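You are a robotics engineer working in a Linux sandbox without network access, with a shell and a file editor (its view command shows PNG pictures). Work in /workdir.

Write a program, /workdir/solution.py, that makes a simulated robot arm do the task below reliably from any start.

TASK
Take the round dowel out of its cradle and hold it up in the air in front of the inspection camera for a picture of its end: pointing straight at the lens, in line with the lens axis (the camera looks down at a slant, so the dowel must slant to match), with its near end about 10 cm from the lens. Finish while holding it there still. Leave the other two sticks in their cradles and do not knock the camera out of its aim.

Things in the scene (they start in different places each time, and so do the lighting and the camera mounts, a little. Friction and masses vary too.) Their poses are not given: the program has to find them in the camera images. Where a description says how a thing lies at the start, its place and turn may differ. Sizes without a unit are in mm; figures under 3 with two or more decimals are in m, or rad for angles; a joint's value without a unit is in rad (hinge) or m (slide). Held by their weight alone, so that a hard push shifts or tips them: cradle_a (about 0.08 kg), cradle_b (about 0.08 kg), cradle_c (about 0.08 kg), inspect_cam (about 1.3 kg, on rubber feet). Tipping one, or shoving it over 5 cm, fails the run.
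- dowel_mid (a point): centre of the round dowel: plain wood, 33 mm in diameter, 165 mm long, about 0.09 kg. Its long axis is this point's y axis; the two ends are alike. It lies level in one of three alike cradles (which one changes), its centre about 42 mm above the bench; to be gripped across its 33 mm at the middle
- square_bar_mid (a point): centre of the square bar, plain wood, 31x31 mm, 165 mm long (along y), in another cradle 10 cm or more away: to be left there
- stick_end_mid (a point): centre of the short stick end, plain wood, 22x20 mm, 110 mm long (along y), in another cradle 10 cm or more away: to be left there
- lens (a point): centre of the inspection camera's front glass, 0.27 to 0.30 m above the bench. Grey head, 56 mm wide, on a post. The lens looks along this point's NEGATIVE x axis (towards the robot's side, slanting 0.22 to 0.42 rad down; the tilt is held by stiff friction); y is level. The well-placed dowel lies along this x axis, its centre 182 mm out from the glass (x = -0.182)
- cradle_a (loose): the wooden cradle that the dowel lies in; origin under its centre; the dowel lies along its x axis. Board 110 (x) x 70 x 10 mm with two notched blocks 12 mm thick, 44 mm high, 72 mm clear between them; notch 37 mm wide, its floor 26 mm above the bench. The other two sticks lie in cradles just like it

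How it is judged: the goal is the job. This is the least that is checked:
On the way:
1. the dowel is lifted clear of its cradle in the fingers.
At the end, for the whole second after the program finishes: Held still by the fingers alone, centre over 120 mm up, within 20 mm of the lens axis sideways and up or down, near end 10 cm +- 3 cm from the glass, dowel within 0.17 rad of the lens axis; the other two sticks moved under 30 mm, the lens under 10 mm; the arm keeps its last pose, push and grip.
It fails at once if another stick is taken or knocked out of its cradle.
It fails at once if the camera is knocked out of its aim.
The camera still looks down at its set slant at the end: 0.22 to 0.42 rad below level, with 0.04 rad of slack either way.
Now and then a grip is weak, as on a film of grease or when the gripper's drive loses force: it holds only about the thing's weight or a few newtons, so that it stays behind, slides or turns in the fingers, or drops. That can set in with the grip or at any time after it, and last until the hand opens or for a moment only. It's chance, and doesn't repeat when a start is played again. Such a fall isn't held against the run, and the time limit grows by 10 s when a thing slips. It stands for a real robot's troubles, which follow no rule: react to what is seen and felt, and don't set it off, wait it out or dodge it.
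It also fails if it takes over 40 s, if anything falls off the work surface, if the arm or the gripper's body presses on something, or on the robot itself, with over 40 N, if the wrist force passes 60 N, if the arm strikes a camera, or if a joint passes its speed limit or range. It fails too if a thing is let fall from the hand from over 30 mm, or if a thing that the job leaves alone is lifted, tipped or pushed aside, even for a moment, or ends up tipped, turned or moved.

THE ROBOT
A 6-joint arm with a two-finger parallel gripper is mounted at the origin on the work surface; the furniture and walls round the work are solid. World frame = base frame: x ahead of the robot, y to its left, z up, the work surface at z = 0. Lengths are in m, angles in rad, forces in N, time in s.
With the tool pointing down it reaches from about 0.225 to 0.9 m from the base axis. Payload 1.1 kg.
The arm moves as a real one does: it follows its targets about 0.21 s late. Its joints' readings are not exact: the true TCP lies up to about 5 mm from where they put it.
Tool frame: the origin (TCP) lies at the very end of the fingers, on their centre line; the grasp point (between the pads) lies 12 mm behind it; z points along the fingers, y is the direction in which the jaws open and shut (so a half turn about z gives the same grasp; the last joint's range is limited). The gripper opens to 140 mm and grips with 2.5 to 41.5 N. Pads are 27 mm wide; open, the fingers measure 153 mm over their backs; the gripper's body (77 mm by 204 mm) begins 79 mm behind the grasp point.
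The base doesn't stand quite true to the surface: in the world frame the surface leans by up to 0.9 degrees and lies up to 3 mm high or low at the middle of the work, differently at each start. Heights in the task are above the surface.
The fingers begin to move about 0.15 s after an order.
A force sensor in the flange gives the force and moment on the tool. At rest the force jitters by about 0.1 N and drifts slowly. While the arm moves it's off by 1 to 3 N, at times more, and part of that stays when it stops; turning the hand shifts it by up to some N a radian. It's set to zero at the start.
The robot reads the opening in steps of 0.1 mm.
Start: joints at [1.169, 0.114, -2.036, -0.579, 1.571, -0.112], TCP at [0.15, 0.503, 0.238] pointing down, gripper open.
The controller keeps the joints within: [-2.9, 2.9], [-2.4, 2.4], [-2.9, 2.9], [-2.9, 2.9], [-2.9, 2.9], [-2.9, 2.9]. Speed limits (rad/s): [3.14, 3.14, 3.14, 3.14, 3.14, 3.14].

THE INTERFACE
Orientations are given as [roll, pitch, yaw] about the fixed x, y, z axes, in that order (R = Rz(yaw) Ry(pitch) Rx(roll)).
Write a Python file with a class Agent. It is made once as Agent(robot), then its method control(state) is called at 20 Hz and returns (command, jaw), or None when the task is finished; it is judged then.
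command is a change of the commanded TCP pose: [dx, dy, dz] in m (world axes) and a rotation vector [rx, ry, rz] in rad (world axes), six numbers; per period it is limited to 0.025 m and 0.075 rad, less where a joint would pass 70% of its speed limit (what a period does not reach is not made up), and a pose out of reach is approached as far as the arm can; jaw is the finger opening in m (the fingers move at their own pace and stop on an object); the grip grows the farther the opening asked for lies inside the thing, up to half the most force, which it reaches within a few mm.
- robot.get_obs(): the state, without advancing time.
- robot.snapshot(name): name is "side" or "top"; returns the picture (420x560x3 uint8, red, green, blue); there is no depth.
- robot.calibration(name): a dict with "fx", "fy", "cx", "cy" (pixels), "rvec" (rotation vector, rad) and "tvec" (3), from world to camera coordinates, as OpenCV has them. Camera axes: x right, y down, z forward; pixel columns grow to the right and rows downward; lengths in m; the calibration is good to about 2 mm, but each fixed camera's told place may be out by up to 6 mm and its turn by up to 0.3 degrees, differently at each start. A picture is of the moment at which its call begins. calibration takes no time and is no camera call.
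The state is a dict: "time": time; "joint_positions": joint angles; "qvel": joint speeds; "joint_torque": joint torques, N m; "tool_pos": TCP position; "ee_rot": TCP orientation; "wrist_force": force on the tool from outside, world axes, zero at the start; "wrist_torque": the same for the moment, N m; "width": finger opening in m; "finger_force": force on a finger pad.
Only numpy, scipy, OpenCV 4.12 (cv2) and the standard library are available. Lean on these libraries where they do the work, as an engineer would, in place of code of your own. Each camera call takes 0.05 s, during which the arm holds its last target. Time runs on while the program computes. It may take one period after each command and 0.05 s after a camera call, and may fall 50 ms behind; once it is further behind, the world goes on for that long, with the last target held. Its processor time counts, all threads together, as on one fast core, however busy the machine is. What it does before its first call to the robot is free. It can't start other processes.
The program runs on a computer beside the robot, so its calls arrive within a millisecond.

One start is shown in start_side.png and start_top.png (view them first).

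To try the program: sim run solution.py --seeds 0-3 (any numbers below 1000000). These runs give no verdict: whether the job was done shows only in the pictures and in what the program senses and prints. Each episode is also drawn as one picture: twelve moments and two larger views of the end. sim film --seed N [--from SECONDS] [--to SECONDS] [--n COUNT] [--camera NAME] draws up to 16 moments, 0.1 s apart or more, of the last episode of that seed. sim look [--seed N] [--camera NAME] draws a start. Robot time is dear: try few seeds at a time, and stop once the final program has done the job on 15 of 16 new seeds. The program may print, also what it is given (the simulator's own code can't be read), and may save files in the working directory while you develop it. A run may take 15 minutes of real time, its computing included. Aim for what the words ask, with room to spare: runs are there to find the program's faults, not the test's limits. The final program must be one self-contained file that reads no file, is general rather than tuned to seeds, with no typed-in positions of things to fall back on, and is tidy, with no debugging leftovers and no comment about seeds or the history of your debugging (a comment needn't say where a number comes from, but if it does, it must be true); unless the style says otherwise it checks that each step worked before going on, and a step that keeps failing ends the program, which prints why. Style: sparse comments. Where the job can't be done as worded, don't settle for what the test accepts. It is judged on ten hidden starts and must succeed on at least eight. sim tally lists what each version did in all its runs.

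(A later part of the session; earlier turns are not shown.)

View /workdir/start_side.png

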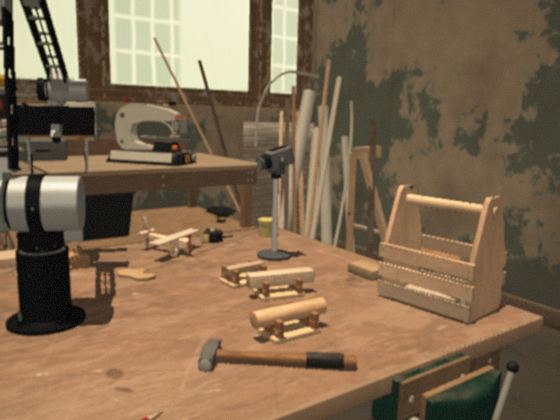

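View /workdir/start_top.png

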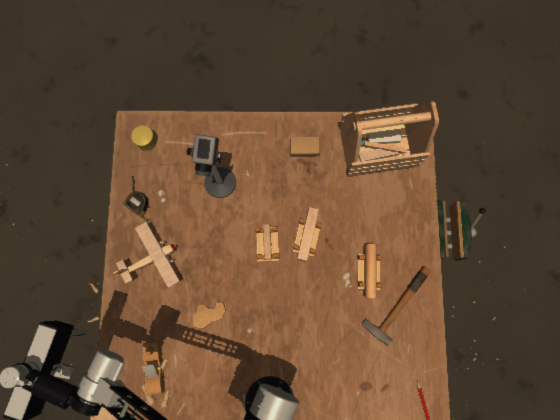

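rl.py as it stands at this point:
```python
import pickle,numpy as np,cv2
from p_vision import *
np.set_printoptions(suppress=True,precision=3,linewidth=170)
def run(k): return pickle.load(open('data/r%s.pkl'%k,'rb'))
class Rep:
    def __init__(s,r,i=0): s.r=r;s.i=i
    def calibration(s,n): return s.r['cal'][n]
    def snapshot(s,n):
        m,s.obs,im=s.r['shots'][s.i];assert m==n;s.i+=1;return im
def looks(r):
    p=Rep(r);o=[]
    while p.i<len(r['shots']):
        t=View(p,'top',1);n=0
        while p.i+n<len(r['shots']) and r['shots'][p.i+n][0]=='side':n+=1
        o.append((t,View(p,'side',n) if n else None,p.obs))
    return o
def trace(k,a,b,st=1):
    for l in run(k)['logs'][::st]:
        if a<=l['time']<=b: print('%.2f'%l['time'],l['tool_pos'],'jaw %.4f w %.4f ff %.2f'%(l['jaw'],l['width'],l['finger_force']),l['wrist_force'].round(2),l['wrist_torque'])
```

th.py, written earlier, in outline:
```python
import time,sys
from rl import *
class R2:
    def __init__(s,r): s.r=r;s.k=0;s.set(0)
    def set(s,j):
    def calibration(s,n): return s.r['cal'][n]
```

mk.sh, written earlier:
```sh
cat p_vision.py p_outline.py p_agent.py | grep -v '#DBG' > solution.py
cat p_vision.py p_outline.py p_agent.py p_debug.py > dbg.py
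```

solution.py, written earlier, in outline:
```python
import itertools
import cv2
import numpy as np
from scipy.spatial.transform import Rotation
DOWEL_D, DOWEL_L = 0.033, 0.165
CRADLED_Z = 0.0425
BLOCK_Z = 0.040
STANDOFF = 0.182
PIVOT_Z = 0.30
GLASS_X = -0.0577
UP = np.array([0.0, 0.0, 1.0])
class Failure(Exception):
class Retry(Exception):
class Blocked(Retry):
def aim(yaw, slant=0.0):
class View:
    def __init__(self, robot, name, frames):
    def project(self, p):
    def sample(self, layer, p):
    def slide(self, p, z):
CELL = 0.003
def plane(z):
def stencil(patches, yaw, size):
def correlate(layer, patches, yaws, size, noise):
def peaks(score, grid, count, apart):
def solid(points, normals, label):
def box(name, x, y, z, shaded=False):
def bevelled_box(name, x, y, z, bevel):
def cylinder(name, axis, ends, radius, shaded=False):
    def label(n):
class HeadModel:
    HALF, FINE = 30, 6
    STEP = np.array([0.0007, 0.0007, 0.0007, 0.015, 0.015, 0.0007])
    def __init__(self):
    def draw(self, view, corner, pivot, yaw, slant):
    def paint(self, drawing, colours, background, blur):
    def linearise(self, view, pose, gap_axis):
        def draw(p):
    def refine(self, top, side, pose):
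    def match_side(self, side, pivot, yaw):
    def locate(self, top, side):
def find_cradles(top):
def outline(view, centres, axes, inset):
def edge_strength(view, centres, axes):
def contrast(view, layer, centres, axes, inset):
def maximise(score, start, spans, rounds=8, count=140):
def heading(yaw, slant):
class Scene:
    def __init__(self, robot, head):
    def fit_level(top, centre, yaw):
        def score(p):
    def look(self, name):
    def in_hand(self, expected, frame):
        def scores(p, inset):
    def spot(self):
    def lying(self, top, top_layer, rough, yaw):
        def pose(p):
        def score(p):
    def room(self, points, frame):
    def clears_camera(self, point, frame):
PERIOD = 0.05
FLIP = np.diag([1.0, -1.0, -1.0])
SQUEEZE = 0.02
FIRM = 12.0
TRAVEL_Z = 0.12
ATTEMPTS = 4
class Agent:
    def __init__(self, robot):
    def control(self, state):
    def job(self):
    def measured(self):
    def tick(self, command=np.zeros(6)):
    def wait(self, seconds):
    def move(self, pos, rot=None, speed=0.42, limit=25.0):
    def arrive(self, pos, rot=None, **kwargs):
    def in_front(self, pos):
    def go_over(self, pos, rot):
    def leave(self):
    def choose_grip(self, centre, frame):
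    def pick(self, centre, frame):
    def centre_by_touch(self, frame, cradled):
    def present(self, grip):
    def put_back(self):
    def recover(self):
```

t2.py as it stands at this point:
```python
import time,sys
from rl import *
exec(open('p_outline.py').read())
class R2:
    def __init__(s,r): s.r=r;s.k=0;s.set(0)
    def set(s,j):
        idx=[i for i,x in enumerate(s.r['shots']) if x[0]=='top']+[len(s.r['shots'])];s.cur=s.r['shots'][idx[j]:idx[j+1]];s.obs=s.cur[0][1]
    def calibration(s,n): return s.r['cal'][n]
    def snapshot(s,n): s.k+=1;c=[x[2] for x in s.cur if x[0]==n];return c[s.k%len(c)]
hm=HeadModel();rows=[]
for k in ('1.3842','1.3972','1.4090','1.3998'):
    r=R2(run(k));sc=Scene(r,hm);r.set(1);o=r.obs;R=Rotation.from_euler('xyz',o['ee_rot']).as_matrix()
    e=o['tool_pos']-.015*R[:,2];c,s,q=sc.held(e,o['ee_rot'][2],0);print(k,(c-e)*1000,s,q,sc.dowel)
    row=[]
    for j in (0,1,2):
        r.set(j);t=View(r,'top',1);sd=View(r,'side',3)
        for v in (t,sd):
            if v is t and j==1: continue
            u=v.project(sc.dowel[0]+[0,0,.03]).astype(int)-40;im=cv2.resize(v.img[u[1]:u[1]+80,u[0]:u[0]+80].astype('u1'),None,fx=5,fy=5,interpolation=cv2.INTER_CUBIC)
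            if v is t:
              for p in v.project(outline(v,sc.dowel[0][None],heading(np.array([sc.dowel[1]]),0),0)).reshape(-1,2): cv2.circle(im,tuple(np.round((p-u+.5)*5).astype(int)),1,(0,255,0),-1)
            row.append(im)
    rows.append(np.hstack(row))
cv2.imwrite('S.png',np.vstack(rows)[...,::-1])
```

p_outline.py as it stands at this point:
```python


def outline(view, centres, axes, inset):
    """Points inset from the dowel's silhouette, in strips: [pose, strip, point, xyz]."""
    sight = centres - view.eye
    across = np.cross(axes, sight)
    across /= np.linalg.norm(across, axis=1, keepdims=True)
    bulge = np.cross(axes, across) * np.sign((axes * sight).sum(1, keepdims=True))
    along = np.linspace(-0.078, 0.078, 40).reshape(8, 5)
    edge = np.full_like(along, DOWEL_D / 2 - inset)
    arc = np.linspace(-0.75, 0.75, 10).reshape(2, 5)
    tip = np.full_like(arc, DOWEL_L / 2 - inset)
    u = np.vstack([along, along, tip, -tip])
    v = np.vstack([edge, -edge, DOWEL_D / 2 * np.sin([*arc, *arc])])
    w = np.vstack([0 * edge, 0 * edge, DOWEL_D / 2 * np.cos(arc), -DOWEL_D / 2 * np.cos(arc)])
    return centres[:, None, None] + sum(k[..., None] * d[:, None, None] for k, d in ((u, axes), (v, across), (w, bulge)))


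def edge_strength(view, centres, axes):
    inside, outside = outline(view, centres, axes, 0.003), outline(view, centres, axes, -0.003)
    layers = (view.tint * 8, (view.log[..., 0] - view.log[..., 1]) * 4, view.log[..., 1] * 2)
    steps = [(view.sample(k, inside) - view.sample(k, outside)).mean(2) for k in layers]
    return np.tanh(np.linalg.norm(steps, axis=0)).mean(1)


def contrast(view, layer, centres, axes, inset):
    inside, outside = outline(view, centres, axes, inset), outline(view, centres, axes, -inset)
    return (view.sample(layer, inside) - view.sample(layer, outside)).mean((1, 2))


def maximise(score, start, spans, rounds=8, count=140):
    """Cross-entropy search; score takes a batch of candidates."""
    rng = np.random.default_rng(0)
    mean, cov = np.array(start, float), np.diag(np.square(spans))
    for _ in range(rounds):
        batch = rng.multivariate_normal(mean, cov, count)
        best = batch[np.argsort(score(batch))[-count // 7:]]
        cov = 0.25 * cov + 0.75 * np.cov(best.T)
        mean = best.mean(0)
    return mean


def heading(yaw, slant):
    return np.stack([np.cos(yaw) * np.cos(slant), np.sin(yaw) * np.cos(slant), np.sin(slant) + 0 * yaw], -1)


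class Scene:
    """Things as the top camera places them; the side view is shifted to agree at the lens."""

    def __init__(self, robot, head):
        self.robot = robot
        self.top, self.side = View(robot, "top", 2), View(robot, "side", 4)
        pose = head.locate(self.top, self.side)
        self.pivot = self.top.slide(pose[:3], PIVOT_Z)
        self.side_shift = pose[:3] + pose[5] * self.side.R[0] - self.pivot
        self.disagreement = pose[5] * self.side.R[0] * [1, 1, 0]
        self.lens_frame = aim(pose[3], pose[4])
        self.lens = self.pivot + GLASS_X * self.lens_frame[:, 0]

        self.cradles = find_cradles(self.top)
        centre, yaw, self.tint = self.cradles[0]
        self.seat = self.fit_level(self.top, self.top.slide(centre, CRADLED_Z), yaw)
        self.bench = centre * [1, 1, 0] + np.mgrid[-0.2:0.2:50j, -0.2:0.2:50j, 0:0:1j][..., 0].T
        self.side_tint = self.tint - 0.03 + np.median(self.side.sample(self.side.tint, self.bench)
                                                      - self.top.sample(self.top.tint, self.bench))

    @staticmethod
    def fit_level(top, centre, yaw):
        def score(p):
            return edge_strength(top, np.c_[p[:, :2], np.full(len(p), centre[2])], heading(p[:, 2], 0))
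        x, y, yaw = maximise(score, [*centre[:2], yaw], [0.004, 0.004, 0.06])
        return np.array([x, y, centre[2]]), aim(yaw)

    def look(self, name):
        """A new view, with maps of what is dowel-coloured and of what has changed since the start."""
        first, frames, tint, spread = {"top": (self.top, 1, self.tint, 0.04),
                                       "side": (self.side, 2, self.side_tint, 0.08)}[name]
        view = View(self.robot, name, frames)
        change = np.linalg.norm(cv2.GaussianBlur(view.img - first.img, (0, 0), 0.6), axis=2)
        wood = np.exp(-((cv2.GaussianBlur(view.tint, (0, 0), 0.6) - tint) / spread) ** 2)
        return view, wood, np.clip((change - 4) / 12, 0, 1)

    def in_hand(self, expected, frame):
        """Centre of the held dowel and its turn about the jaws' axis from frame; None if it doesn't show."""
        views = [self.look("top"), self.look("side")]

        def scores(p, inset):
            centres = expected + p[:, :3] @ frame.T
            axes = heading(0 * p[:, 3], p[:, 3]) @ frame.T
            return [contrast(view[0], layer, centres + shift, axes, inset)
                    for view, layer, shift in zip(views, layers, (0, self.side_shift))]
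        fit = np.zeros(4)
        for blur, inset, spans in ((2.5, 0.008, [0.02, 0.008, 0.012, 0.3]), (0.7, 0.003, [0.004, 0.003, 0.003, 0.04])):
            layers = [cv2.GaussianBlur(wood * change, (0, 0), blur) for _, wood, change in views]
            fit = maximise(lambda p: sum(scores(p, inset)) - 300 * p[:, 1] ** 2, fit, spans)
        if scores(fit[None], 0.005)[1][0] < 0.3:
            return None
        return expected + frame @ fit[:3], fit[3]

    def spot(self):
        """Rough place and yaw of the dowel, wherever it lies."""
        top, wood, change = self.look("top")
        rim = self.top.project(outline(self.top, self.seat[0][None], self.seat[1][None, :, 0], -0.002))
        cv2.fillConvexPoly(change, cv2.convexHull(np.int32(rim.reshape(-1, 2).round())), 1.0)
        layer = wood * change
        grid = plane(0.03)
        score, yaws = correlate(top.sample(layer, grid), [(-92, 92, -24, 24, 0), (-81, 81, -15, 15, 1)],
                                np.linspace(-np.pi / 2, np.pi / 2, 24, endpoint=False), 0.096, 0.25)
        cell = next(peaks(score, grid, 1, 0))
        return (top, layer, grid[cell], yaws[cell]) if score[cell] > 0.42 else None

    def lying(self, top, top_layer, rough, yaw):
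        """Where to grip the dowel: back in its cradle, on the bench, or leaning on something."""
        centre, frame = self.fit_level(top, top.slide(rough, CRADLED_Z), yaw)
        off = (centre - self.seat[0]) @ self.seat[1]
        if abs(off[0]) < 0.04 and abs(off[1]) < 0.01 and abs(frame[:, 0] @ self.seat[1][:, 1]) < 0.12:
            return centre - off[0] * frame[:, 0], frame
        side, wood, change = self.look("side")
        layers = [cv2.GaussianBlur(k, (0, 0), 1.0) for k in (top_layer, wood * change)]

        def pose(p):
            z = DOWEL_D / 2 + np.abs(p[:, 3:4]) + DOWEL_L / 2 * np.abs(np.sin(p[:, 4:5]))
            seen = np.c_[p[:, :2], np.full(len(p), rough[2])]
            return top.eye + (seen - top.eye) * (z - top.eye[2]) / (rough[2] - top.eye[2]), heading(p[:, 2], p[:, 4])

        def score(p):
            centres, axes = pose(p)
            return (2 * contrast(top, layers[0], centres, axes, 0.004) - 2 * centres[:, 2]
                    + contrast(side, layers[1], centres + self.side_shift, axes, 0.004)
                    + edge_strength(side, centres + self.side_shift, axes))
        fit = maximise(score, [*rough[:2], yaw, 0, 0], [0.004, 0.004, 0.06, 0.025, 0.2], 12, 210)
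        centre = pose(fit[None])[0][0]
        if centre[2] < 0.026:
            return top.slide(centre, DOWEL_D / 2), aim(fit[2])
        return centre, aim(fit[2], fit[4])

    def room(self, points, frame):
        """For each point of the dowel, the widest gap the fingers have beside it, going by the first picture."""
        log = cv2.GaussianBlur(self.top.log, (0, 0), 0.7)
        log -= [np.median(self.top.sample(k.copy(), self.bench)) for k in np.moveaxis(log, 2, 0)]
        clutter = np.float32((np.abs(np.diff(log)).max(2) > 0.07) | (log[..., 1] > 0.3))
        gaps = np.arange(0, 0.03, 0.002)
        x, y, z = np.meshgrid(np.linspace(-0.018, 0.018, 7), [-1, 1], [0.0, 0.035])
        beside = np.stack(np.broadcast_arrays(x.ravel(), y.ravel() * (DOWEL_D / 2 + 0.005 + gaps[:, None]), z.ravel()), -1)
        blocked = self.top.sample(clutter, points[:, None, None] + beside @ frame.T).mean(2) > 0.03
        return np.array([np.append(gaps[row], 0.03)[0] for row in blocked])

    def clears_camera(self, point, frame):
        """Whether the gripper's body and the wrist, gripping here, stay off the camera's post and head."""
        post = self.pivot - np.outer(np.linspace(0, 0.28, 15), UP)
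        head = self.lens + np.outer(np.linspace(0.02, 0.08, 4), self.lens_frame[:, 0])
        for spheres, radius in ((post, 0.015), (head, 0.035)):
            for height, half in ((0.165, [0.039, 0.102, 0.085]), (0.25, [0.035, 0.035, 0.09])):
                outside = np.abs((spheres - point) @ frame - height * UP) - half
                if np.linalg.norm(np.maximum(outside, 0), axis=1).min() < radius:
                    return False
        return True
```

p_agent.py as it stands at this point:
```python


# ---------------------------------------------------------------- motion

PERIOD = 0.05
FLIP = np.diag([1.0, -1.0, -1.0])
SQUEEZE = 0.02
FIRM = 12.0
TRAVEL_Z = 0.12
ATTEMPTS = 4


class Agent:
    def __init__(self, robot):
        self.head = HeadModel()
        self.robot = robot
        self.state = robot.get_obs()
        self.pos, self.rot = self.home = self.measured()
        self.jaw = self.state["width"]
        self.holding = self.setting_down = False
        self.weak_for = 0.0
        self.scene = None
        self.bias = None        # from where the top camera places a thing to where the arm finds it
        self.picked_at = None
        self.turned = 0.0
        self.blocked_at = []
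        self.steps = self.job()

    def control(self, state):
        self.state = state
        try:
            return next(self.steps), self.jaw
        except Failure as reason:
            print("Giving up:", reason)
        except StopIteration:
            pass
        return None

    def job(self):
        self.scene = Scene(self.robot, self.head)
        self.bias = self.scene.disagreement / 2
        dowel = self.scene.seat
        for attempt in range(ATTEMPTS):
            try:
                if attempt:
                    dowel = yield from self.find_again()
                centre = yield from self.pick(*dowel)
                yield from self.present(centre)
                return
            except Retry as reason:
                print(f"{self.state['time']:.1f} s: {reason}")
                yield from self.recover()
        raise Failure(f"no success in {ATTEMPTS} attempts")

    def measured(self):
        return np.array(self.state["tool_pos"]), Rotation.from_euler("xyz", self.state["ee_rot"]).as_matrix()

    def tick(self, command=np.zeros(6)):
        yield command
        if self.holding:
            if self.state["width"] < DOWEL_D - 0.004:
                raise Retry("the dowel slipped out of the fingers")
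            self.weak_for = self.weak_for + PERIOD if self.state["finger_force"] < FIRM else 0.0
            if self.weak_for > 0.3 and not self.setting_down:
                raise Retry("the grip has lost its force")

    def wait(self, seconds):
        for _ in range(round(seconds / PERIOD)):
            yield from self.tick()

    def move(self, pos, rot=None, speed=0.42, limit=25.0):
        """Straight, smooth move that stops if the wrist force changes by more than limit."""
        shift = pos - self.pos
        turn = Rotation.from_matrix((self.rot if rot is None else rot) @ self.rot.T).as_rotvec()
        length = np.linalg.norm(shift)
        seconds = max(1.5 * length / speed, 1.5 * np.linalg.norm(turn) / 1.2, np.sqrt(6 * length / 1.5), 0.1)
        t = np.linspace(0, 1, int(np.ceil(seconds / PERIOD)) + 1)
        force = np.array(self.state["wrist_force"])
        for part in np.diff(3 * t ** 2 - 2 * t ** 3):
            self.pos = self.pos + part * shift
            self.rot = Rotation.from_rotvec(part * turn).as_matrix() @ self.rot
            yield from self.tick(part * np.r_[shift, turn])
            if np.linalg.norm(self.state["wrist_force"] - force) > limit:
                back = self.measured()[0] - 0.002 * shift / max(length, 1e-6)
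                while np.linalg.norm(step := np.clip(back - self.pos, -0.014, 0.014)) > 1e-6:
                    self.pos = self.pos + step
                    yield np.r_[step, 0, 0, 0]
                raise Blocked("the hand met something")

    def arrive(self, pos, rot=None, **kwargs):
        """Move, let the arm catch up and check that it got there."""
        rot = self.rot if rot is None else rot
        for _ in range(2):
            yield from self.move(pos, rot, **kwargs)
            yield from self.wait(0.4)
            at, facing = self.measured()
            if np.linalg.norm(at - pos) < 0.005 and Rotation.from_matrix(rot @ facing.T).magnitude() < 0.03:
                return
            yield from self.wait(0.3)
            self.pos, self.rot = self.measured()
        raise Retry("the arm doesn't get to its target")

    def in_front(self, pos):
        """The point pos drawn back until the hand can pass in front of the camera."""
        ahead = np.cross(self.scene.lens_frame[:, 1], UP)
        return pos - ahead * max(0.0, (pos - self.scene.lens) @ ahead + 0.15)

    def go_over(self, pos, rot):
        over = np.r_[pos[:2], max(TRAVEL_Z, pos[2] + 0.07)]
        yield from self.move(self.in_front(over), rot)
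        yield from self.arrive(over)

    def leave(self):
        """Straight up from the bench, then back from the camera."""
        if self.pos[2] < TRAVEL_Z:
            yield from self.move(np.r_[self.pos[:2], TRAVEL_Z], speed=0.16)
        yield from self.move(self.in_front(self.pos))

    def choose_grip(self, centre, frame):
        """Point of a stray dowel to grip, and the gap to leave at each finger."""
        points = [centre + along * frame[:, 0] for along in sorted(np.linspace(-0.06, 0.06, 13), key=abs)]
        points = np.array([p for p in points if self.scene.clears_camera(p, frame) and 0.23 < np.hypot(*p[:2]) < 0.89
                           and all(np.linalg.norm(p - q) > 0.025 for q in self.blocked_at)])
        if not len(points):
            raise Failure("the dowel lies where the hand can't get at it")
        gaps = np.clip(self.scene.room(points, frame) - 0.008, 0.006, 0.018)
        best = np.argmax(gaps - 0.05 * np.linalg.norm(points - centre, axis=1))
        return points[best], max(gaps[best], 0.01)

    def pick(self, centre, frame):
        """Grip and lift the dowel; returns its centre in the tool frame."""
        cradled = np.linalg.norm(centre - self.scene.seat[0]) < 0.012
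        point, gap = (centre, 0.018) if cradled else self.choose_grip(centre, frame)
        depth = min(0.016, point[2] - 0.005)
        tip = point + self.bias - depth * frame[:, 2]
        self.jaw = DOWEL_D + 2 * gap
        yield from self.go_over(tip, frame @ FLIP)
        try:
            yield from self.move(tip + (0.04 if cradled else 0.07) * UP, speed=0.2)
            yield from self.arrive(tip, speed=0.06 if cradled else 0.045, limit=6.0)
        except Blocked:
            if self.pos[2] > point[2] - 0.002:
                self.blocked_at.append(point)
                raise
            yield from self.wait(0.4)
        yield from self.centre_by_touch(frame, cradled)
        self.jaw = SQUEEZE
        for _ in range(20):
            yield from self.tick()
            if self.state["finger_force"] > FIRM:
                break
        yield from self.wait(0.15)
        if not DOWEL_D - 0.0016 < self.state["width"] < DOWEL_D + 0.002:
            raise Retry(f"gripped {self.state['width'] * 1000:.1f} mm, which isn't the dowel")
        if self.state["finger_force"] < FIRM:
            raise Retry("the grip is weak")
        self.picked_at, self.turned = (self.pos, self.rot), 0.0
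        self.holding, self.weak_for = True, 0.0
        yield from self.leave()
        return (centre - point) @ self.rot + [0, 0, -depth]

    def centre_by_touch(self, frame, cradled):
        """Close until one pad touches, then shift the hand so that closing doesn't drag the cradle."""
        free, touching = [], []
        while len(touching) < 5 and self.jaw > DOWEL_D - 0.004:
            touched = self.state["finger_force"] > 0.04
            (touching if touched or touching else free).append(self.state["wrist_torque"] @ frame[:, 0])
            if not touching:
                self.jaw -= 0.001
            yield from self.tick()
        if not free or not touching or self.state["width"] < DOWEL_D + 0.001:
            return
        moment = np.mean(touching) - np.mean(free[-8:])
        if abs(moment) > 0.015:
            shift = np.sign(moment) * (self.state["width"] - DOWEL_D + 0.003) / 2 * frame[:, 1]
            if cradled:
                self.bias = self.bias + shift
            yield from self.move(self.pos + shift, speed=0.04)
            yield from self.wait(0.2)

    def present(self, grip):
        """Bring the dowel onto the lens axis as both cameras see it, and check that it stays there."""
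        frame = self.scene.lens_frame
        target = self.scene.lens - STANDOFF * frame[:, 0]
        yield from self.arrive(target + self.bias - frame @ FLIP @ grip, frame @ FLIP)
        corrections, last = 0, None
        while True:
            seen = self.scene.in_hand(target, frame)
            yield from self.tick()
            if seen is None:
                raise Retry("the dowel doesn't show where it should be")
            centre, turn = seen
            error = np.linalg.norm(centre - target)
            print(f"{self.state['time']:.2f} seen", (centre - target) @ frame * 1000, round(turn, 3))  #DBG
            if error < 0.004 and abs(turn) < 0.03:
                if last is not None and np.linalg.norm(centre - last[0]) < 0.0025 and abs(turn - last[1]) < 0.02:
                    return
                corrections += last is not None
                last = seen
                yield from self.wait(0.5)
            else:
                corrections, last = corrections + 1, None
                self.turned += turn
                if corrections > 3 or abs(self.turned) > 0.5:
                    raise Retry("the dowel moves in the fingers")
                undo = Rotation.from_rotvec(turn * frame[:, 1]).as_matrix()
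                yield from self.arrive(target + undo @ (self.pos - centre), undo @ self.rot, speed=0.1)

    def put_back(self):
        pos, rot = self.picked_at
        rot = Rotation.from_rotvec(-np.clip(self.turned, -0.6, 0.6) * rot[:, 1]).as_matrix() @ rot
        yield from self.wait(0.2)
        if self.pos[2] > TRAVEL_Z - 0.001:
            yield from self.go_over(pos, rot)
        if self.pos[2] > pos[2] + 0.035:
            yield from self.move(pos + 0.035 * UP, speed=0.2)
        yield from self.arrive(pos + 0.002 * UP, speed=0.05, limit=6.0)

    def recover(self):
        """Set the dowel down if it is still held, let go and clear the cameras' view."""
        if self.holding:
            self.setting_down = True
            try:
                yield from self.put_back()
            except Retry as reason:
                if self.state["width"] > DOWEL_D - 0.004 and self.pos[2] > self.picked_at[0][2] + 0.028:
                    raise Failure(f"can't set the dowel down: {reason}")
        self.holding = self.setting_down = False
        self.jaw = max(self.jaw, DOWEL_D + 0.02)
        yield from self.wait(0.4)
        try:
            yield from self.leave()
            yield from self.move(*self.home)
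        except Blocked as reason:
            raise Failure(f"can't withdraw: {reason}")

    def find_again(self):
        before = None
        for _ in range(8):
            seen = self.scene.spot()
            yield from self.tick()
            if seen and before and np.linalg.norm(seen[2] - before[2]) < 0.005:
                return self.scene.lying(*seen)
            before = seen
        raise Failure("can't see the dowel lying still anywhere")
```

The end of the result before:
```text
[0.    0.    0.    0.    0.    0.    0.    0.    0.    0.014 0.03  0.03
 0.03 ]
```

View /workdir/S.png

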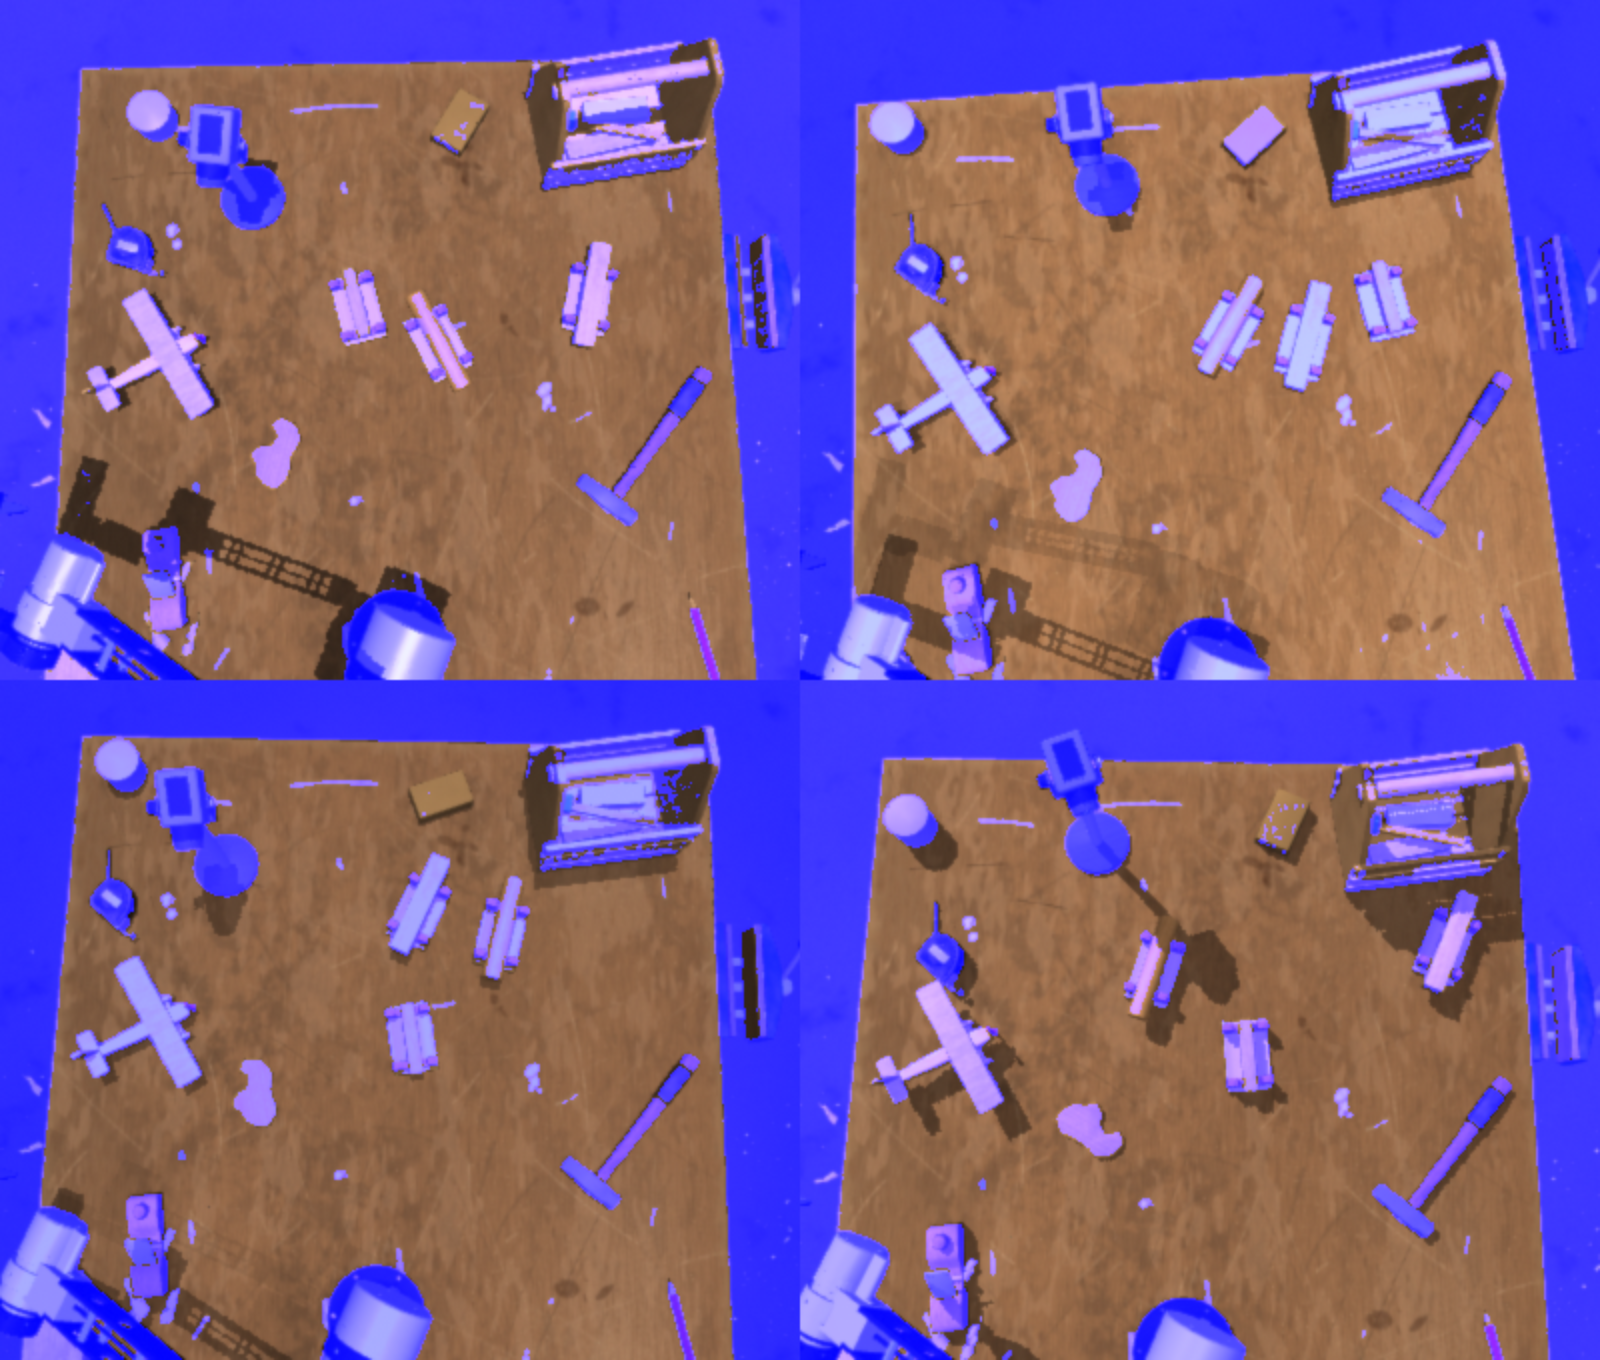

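```bash
cd /workdir; python3 - <<'E'
s=open('p_outline.py').read()
a=s.index('        off = (centre - self.seat[0])');b=s.index('        side, wood, change = self.look("side")')
s=s[:a]+"        if self.cradled(centre, frame):\n            return centre, frame\n"+s[b:]
s=s.replace('''    def lying(self''','''    def cradled(self, centre, frame):
        off = np.abs((centre - self.seat[0]) @ self.seat[1])
        return (off < [0.04, 0.01, 0.005]).all() and abs(frame[:, 0] @ self.seat[1][:, 0]) > np.cos(0.12)

    def lying(self''').replace("Where to grip the dowel: back","Pose of the dowel: back")
open('p_outline.py','w').write(s)
s=open('p_agent.py').read()
s=s.replace('''        cradled = np.linalg.norm(centre - self.scene.seat[0]) < 0.012
        point, gap = (centre, 0.018) if cradled else self.choose_grip(centre, frame)
''','''        cradled = self.scene.cradled(centre, frame)
        if cradled:
            point, gap = centre + (self.scene.seat[0] - centre) @ frame[:, 0] * frame[:, 0], 0.018
        else:
            point, gap = self.choose_grip(centre, frame)
''')
open('p_agent.py','w').write(s)
E
sh mk.sh; (cat dbg.py; echo "MODES={'1.3794':('open',0.5),'1.4030':('open',2.6),'1.4204':('open',1.6),'1.3798':('open',1.0),'1.3956':('open',2.6),'*':('open',1.7)}"; cat p_fault.py) > fault.py; sim run fault.py --seeds 3-8; sim tally | tail -2
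```

```text
seed 3: ran (31.47 s, 2.42 s of it while the program computed)
  peaks (forces smoothed over 0.04 s; joint_speed as a share of its limit): {'wrist_N': 11.13, 'joint_speed': 0.52}
  printed:
    mode ('open', 1.7) grip at 8.8833
    11.1 s: the dowel slipped out of the fingers
    14.8 dowel [0.4678 0.2794 0.0165] [0.9991 0.043  0.    ] grip (array([0.4978, 0.2807, 0.0165]), np.float64(0.018))
    25.32 seen [ 0.3805  0.0999 -1.8839] 0.055
    26.07 seen [-0.7164  2.0554 -1.3103] -0.06
    26.88 seen [ 1.0199 -1.1445  2.0887] 0.06
    27.62 seen [-0.6939  1.1422 -1.9785] -0.046
    27.6 s: the dowel moves in the fingers
    Giving up: can't set the dowel down: the hand met something
    saved 1.3998
seed 4: ran (26.39 s, 1.99 s of it while the program computed)
  peaks (forces smoothed over 0.04 s; joint_speed as a share of its limit): {'wrist_N': 1.54, 'joint_speed': 0.33}
  printed:
    mode ('open', 0.5) grip at 8.475
    9.5 s: the grip has lost its force
    23.59 seen [0.2824 1.4295 4.2651] 0.016
    24.34 seen [0.1372 1.8912 0.4871] 0.009
    25.09 seen [0.0958 1.3594 0.4559] 0.008
    saved 1.3794
seed 5: ran (33.73 s, 2.43 s of it while the program computed)
  peaks (forces smoothed over 0.04 s; joint_speed as a share of its limit): {'wrist_N': 1.45, 'joint_speed': 0.35}
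  printed:
    mode ('open', 2.6) grip at 9.25
    11.81 seen [ 1.7077  0.4556 -3.1146] -0.018
    12.6 s: the dowel slipped out of the fingers
    16.9 dowel [ 0.6647 -0.2047  0.0165] [ 0.9998 -0.0199 -0.    ] grip (array([ 0.6647, -0.2047,  0.0165]), np.float64(0.018))
    30.18 seen [ 2.3448  0.566  -3.0009] -0.01
    30.88 seen [ 2.7831  1.7633 -2.6304] -0.011
    31.68 seen [ 0.9898  0.6581 -0.5326] -0.002
    32.43 seen [ 0.7829  0.2125 -0.2798] -0.001
    saved 1.4030
seed 6: ran (29.86 s, 2.06 s of it while the program computed)
  peaks (forces smoothed over 0.04 s; joint_speed as a share of its limit): {'wrist_N': 1.49, 'joint_speed': 0.36}
  printed:
    mode ('open', 1.6) grip at 9.2917
    11.4 s: the dowel slipped out of the fingers
    15.4 dowel [ 0.5108 -0.1261  0.0165] [0.9996 0.0299 0.    ] grip (array([ 0.4509, -0.1279,  0.0165]), np.float64(0.016))
    27.11 seen [-2.0129 -1.4468  3.7366] 0.022
    27.86 seen [0.3004 2.0849 0.2645] -0.002
    28.56 seen [0.5234 1.4252 0.2116] 0.003
    saved 1.4204
seed 7: ran (28.76 s, 2.21 s of it while the program computed)
  peaks (forces smoothed over 0.04 s; joint_speed as a share of its limit): {'wrist_N': 1.67, 'joint_speed': 0.34}
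  printed:
    mode ('open', 1.0) grip at 9.4
    10.9 s: the grip has lost its force
    25.90 seen [-4.9028 -0.4878 -4.3623] 0.03
    26.76 seen [0.6143 1.2361 0.1904] 0.001
    27.46 seen [0.752  1.0628 0.4009] -0.002
    saved 1.3798
seed 8: ran (29.34 s, 2.29 s of it while the program computed)
  peaks (forces smoothed over 0.04 s; joint_speed as a share of its limit): {'wrist_N': 1.9, 'joint_speed': 0.37}
  printed:
    mode ('open', 2.6) grip at 8.3667
    10.72 seen [-1.16    3.3994  3.1355] 0.015
    11.5 s: the dowel doesn't show where it should be
    15.4 dowel [0.4628 0.1054 0.0165] [ 0.928  -0.3726 -0.    ] grip (array([0.4442, 0.1129, 0.0165]), np.float64(0.018))
    26.54 seen [4.1522 3.8151 3.3206] 0.014
    27.34 seen [ 0.6377 -0.0586  0.4602] 0.004
    28.04 seen [ 0.6012 -0.1873  0.1066] 0.002
    saved 1.3956
seed 3 drawn, picture: /workdir/pics/film_34_3.png
seed 4 drawn, picture: /workdir/pics/film_34_4.png
seed 5 drawn, picture: /workdir/pics/film_34_5.png
seed 6 drawn, picture: /workdir/pics/film_34_6.png
seed 7 drawn, picture: /workdir/pics/film_34_7.png
seed 8 drawn, picture: /workdir/pics/film_34_8.png
6 run
version 6, fault.py: 6 runs, on seeds 3-8; peak wrist force 11 N, highest fall 143 mm, largest shift of a thing to be left alone 13 mm
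The program as it stands hasn't run.
```

```bash
cd /workdir; cat > th.py <<'E'
from rl import *
from solution import *
import solution,sys
class R2:
    def __init__(s,r):
        s.r=r;s.k=0;sh=r['shots'];s.idx=[i for i,x in enumerate(sh) if x[0]=='top' and i!=1]+[len(sh)];s.set(0)
    def set(s,j): s.cur=s.r['shots'][s.idx[j]:s.idx[j+1]];s.obs=s.cur[0][1]
    def calibration(s,n): return s.r['cal'][n]
    def snapshot(s,n): s.k+=1;c=[x[2] for x in s.cur if x[0]==n];return c[s.k%len(c)]
def show(sc,c,ax,views):
    row=[]
    for (v,w,ch),g in zip(views,(0,sc.side_shift)):
        u=v.project(c).astype(int)-40;sl=np.s_[u[1]:u[1]+80,u[0]:u[0]+80]
        for im in (v.img[sl],np.dstack([(w*ch)[sl]*255]*3)):
            im=cv2.resize(im.astype('u1'),None,fx=5,fy=5,interpolation=cv2.INTER_CUBIC)
            for p in v.project(outline(v,(c+g)[None],ax[None],0)).reshape(-1,2): cv2.circle(im,tuple(np.round((p-u+.5)*5).astype(int)),1,(0,255,0),-1)
            row.append(im)
    return np.hstack(row)
hm=HeadModel()
if __name__=='__main__':
    r=R2(run('1.3998'));sc=Scene(r,hm);rows=[];f=sc.lens_frame;tg=sc.lens-STANDOFF*f[:,0]
    for j in range(len(r.idx)-5,len(r.idx)-1):
        r.set(j);c,t=sc.in_hand(tg,f);print(r.obs['time'],r.obs['tool_pos'],r.obs['ee_rot'],(c-tg)@f*1000,t)
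        rows.append(show(sc,c,f@heading(0.,t),[sc.look('top'),sc.look('side')]))
    cv2.imwrite('S.png',np.vstack(rows)[...,::-1]); trace('1.3998',28,32,3)
E
python3 th.py
```

View /workdir/S.png

View /workdir/pics/film_34_6.png

```text
25.125 [0.499 0.254 0.213] [ 3.14  -0.365 -0.136] [ 0.38   0.1   -1.884] 0.054957288513538705
25.825 [0.497 0.254 0.214] [ 3.141 -0.317 -0.138] [-0.716  2.055 -1.31 ] -0.059863603832067534
26.625 [0.498 0.252 0.218] [-3.141 -0.372 -0.139] [ 1.02  -1.145  2.089] 0.0602039944758437
27.425 [0.497 0.253 0.213] [ 3.141 -0.316 -0.138] [-0.694  1.142 -1.978] -0.04643255068322591
28.12 [0.497 0.257 0.203] jaw 0.0200 w 0.0324 ff 20.74 [ 0.22 -3.17 -0.69] [-0.024  0.196 -0.035]
28.27 [0.496 0.265 0.179] jaw 0.0200 w 0.0324 ff 20.74 [ 0.14 -2.83 -0.83] [-0.024  0.125 -0.004]
28.43 [0.495 0.274 0.151] jaw 0.0200 w 0.0324 ff 20.74 [ 1.41 -2.12 -0.55] [-0.02   0.032 -0.011]
28.57 [0.493 0.28  0.129] jaw 0.0200 w 0.0324 ff 20.73 [ 1.35 -1.59 -2.48] [-0.019 -0.017 -0.013]
28.73 [0.495 0.283 0.122] jaw 0.0200 w 0.0324 ff 20.74 [ 0.18 -2.13 -1.52] [-0.03  -0.058 -0.024]
28.88 [0.496 0.283 0.121] jaw 0.0200 w 0.0324 ff 20.74 [ 0.52 -2.04 -1.68] [-0.032 -0.043 -0.026]
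29.02 [0.496 0.283 0.121] jaw 0.0200 w 0.0324 ff 20.74 [ 0.62 -2.21 -1.59] [-0.044 -0.038 -0.012]
29.18 [0.496 0.283 0.12 ] jaw 0.0200 w 0.0324 ff 20.74 [ 0.03 -2.13 -1.65] [-0.046 -0.016 -0.013]
29.32 [0.498 0.284 0.111] jaw 0.0200 w 0.0324 ff 20.73 [ 0.43 -2.42  0.31] [-0.04  -0.06  -0.031]
29.48 [0.497 0.284 0.088] jaw 0.0200 w 0.0324 ff 20.74 [ 0.3  -2.02 -1.4 ] [-0.049 -0.057 -0.021]
29.62 [0.497 0.284 0.062] jaw 0.0200 w 0.0324 ff 20.74 [ 0.86 -2.15 -2.48] [-0.028 -0.049 -0.005]
29.77 [0.497 0.283 0.046] jaw 0.0200 w 0.0324 ff 20.77 [ 1.44 -3.81  0.27] [-0.483 -0.048  0.207]
29.93 [0.497 0.282 0.04 ] jaw 0.0200 w 0.0325 ff 20.83 [ 3.4  -6.7  -0.52] [-0.852 -0.428  0.399]
30.07 [0.498 0.283 0.036] jaw 0.0200 w 0.0324 ff 20.82 [ 2.07 -6.76  1.04] [-0.96  -0.304  0.347]
```

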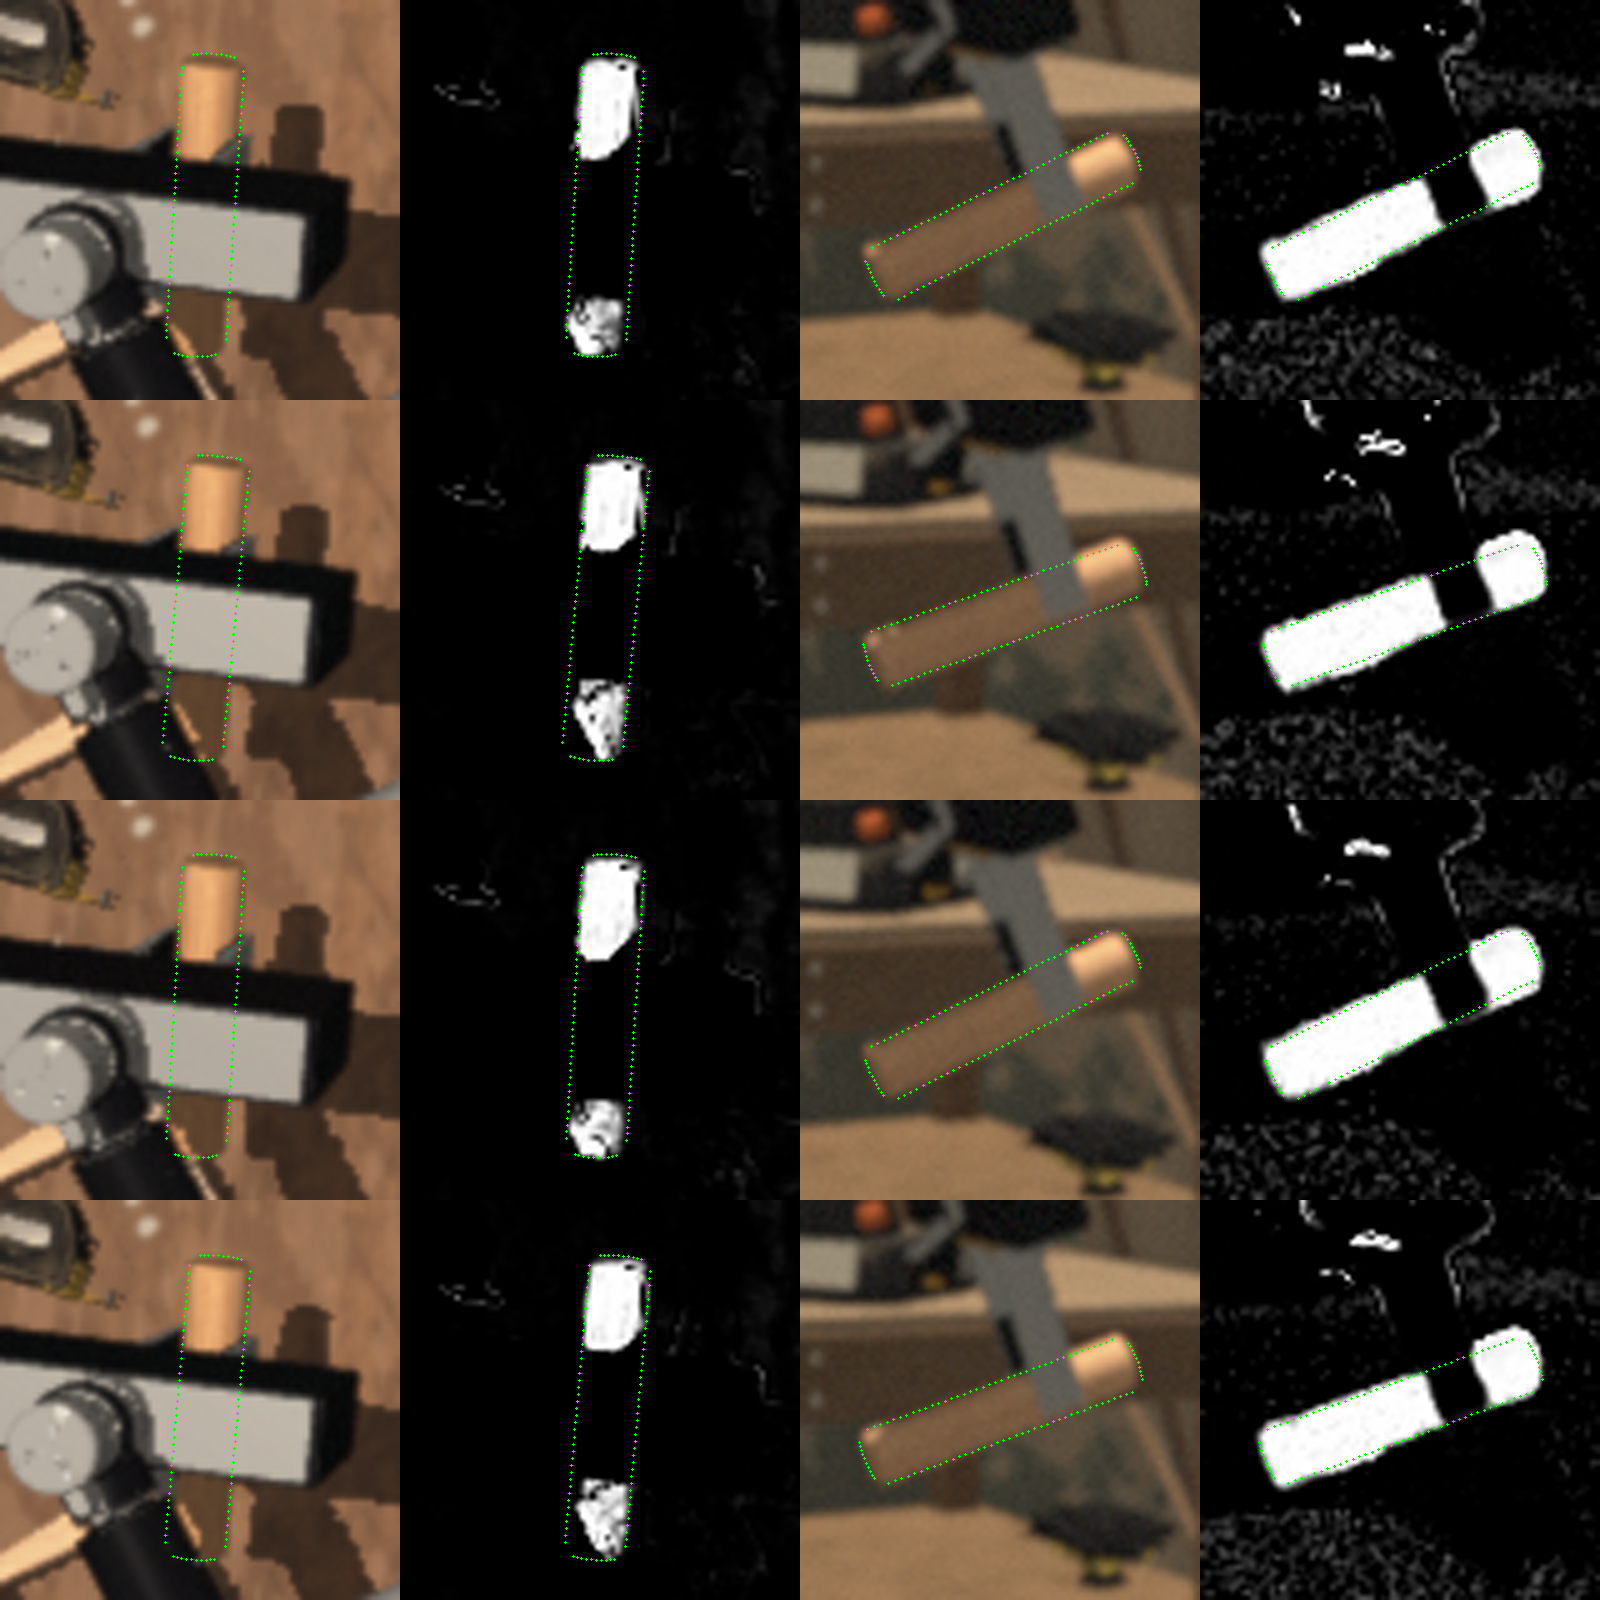

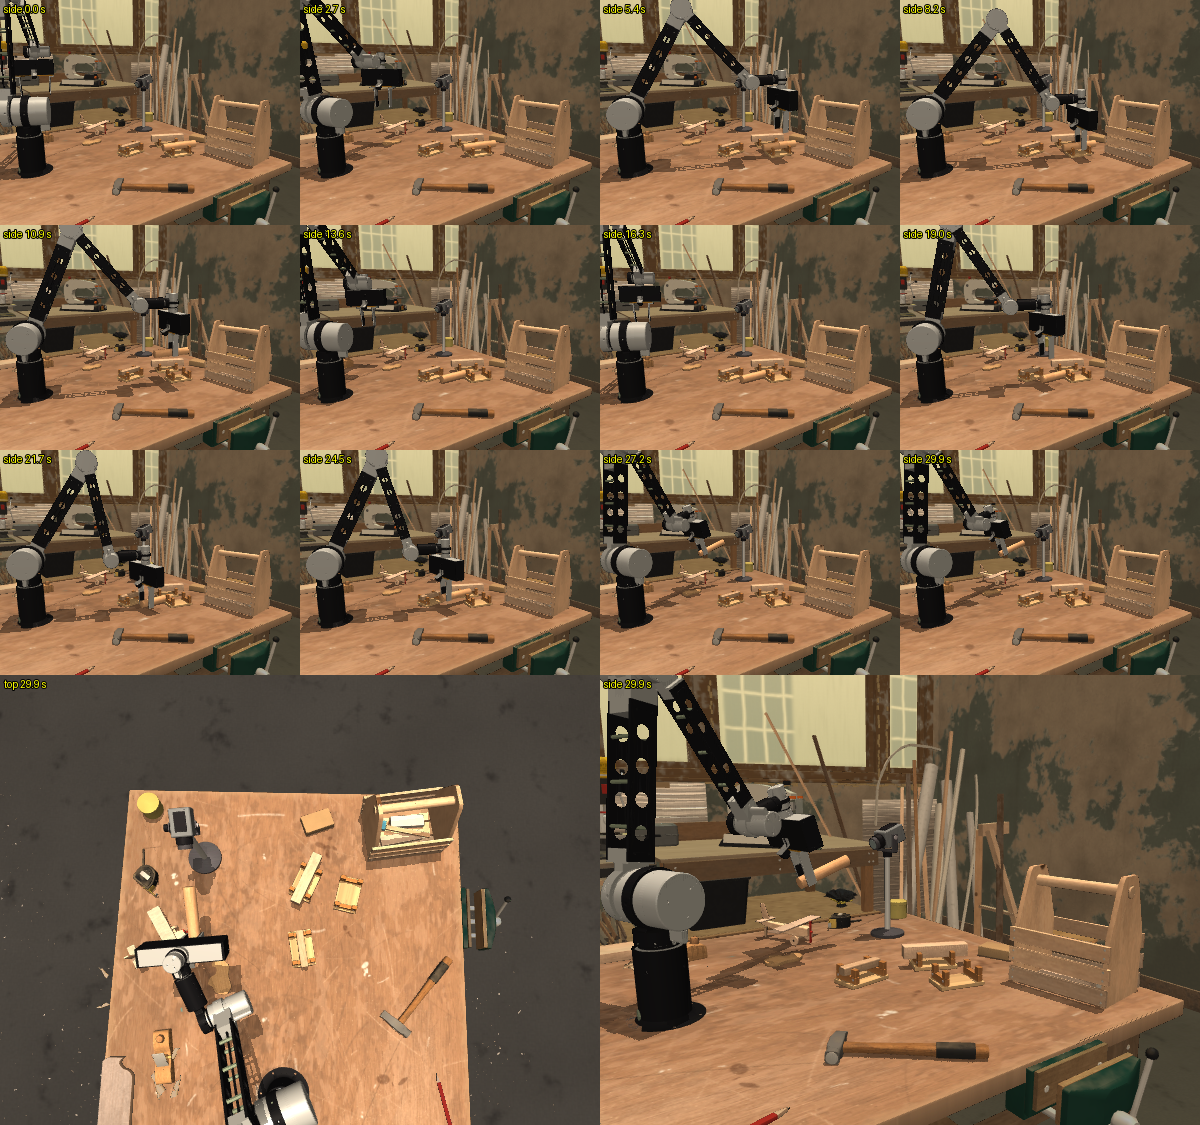

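```bash
cd /workdir; python3 - <<'E'
s=open('p_outline.py').read()
s=s.replace("        return view, wood, np.clip((change - 4) / 12, 0, 1)","        full = np.maximum(0.8 * cv2.dilate(change, np.ones((5, 5))), 16)\n        return view, wood, np.clip((change - 4) / (full - 4), 0, 1)")
s=s.replace("(0.7, 0.003, [0.004","(1.2, 0.005, [0.004").replace("[1][0] < 0.3:","[1][0] < 0.2:")
s=s.replace("        if scores(fit[None]","        self.q = np.ravel(scores(fit[None], 0.005))  #DBG\n        if scores(fit[None]")
open('p_outline.py','w').write(s)
E
sh mk.sh; cat p_vision.py p_outline.py > vis2.py; cat > t3.py <<'E'
from th import *
from vis2 import *
import glob
for f_ in sorted(glob.glob('data/r*')):
    r=R2(run(f_[6:-4]));sc=Scene(r,hm);f=sc.lens_frame;tg=sc.lens-STANDOFF*f[:,0];print(f_)
    for j in range(1,len(r.idx)-1):
        r.set(j);o=r.obs
        if o['tool_pos'][0]<.2:
            if len(r.cur)>1 or 1:
                top, wood, change = sc.look("top");s=sc.spot();print('    spot',s and (s[2],s[3]))
            continue
        if not any(x[0]=='side' for x in r.cur): continue
        s=sc.in_hand(tg,f)
        if s is None: print('   none',sc.q);continue
        R=Rotation.from_euler('xyz',o['ee_rot']).as_matrix()
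        print('  %.1f'%o['time'],(s[0]-o['tool_pos'])@R*1000,'%.3f'%(s[1]+np.arcsin(f[2,0])+o['ee_rot'][1]),sc.q)
E
OPENBLAS_NUM_THREADS=1 python3 t3.py
```

```text
data/r1.3635.pkl
  10.7 [  1.042  -0.766 -17.533] -0.006 [0.187 0.47 ]
  11.5 [  1.154  -0.995 -17.347] -0.004 [0.187 0.469]
data/r1.3794.pkl
    spot (array([ 0.502, -0.068,  0.03 ]), np.float64(-0.6544984694978736))
    spot (array([ 0.499, -0.068,  0.03 ]), np.float64(-0.6544984694978736))
  23.3 [ -6.241  -1.934 -20.777] 0.017 [0.268 0.437]
  24.1 [ -6.466  -1.989 -20.36 ] 0.021 [0.261 0.438]
  24.8 [ -6.126  -1.841 -20.6  ] 0.018 [0.266 0.44 ]
data/r1.3798.pkl
    spot (array([ 0.556, -0.215,  0.03 ]), np.float64(-0.39269908169872414))
    spot (array([ 0.553, -0.215,  0.03 ]), np.float64(-0.39269908169872414))
  25.7 [-1.906 -2.278 -9.615] 0.033 [0.248 0.407]
  26.5 [-1.721 -1.716 -9.303] 0.025 [0.254 0.414]
  27.3 [-2.005 -1.688 -9.274] 0.026 [0.248 0.416]
data/r1.3842.pkl
    spot (array([ 0.481, -0.167,  0.03 ]), np.float64(-0.2617993877991496))
    spot (array([ 0.478, -0.164,  0.03 ]), np.float64(-0.2617993877991496))
  25.3 [  1.322  -1.106 -11.609] 0.003 [0.252 0.531]
  26.0 [  1.352  -0.751 -11.503] -0.001 [0.249 0.532]
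data/r1.3956.pkl
  10.5 [ -3.609   3.671 -20.543] 0.013 [0.198 0.418]
   none [0.334 0.092]
    spot (array([0.463, 0.103, 0.03 ]), np.float64(-0.39269908169872414))
    spot (array([0.463, 0.103, 0.03 ]), np.float64(-0.39269908169872414))
  26.3 [ 21.769   2.872 -15.335] 0.010 [0.256 0.418]
  27.1 [ 22.288   2.683 -14.482] 0.010 [0.24  0.418]
  27.8 [ 22.441   2.813 -14.793] 0.011 [0.24  0.428]
data/r1.3972.pkl
  11.8 [-10.269  -9.483 -19.171] 0.015 [0.254 0.474]
    spot (array([ 0.571, -0.122,  0.03 ]), np.float64(0.26179938779914935))
    spot (array([ 0.571, -0.122,  0.03 ]), np.float64(0.26179938779914935))
  30.8 [-10.018  -9.486 -21.359] 0.000 [0.247 0.475]
  31.6 [ -9.771  -9.058 -21.3  ] -0.009 [0.247 0.465]
  32.3 [ -9.798  -9.269 -21.415] -0.013 [0.246 0.465]
data/r1.3998.pkl
    spot (array([0.466, 0.277, 0.03 ]), np.float64(0.0))
    spot (array([0.466, 0.277, 0.03 ]), np.float64(0.0))
  25.1 [-28.1     1.742  -8.158] 0.029 [0.198 0.57 ]
  25.8 [-28.517   1.832  -8.114] 0.022 [0.197 0.568]
  26.6 [-28.565   1.182  -7.787] 0.028 [0.207 0.572]
  27.4 [-28.371   1.322  -7.835] 0.026 [0.204 0.568]
data/r1.4030.pkl
  11.6 [  2.162  -2.08  -12.742] -0.014 [0.216 0.36 ]
   none [0.006 0.049]
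    spot (array([ 0.661, -0.203,  0.03 ]), np.float64(0.0))
    spot (array([ 0.661, -0.203,  0.03 ]), np.float64(0.0))
  30.0 [ 2.5   -2.143 -8.252] -0.011 [0.216 0.358]
  30.7 [ 2.454 -1.693 -8.016] -0.012 [0.214 0.358]
  31.4 [ 2.57  -2.312 -7.66 ] -0.014 [0.216 0.365]
  32.2 [ 2.804 -2.446 -7.567] -0.015 [0.213 0.363]
data/r1.4041.pkl
  13.0 [  2.483  -4.912 -21.024] -0.009 [0.278 0.535]
  13.8 [  2.658  -4.506 -21.225] -0.003 [0.277 0.517]
  14.5 [  2.685  -4.729 -21.085] -0.006 [0.276 0.514]
data/r1.4090.pkl
  11.0 [  1.796  -4.136 -13.092] 0.007 [0.258 0.506]
   none [0.158 0.   ]
    spot (array([0.517, 0.07 , 0.03 ]), np.float64(-0.1308996938995748))
    spot (array([0.517, 0.07 , 0.03 ]), np.float64(-0.1308996938995748))
  25.3 [ 2.722 -4.039 -9.596] 0.009 [0.274 0.504]
  26.0 [ 2.541 -4.092 -9.166] 0.011 [0.268 0.507]
data/r1.4195.pkl
  12.4 [ -1.124  -5.033 -16.413] -0.003 [0.268 0.423]
  13.2 [ -1.117  -4.671 -16.611] -0.004 [0.27  0.427]
data/r1.4204.pkl
    spot (array([ 0.514, -0.125,  0.03 ]), np.float64(0.0))
    spot (array([ 0.514, -0.125,  0.03 ]), np.float64(0.0))
  26.9 [ 55.609   0.484 -13.78 ] 0.005 [0.397 0.43 ]
  27.7 [ 55.826   0.388 -13.539] 0.002 [0.402 0.424]
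  28.4 [ 55.748   0.398 -13.615] 0.005 [0.402 0.43 ]
```

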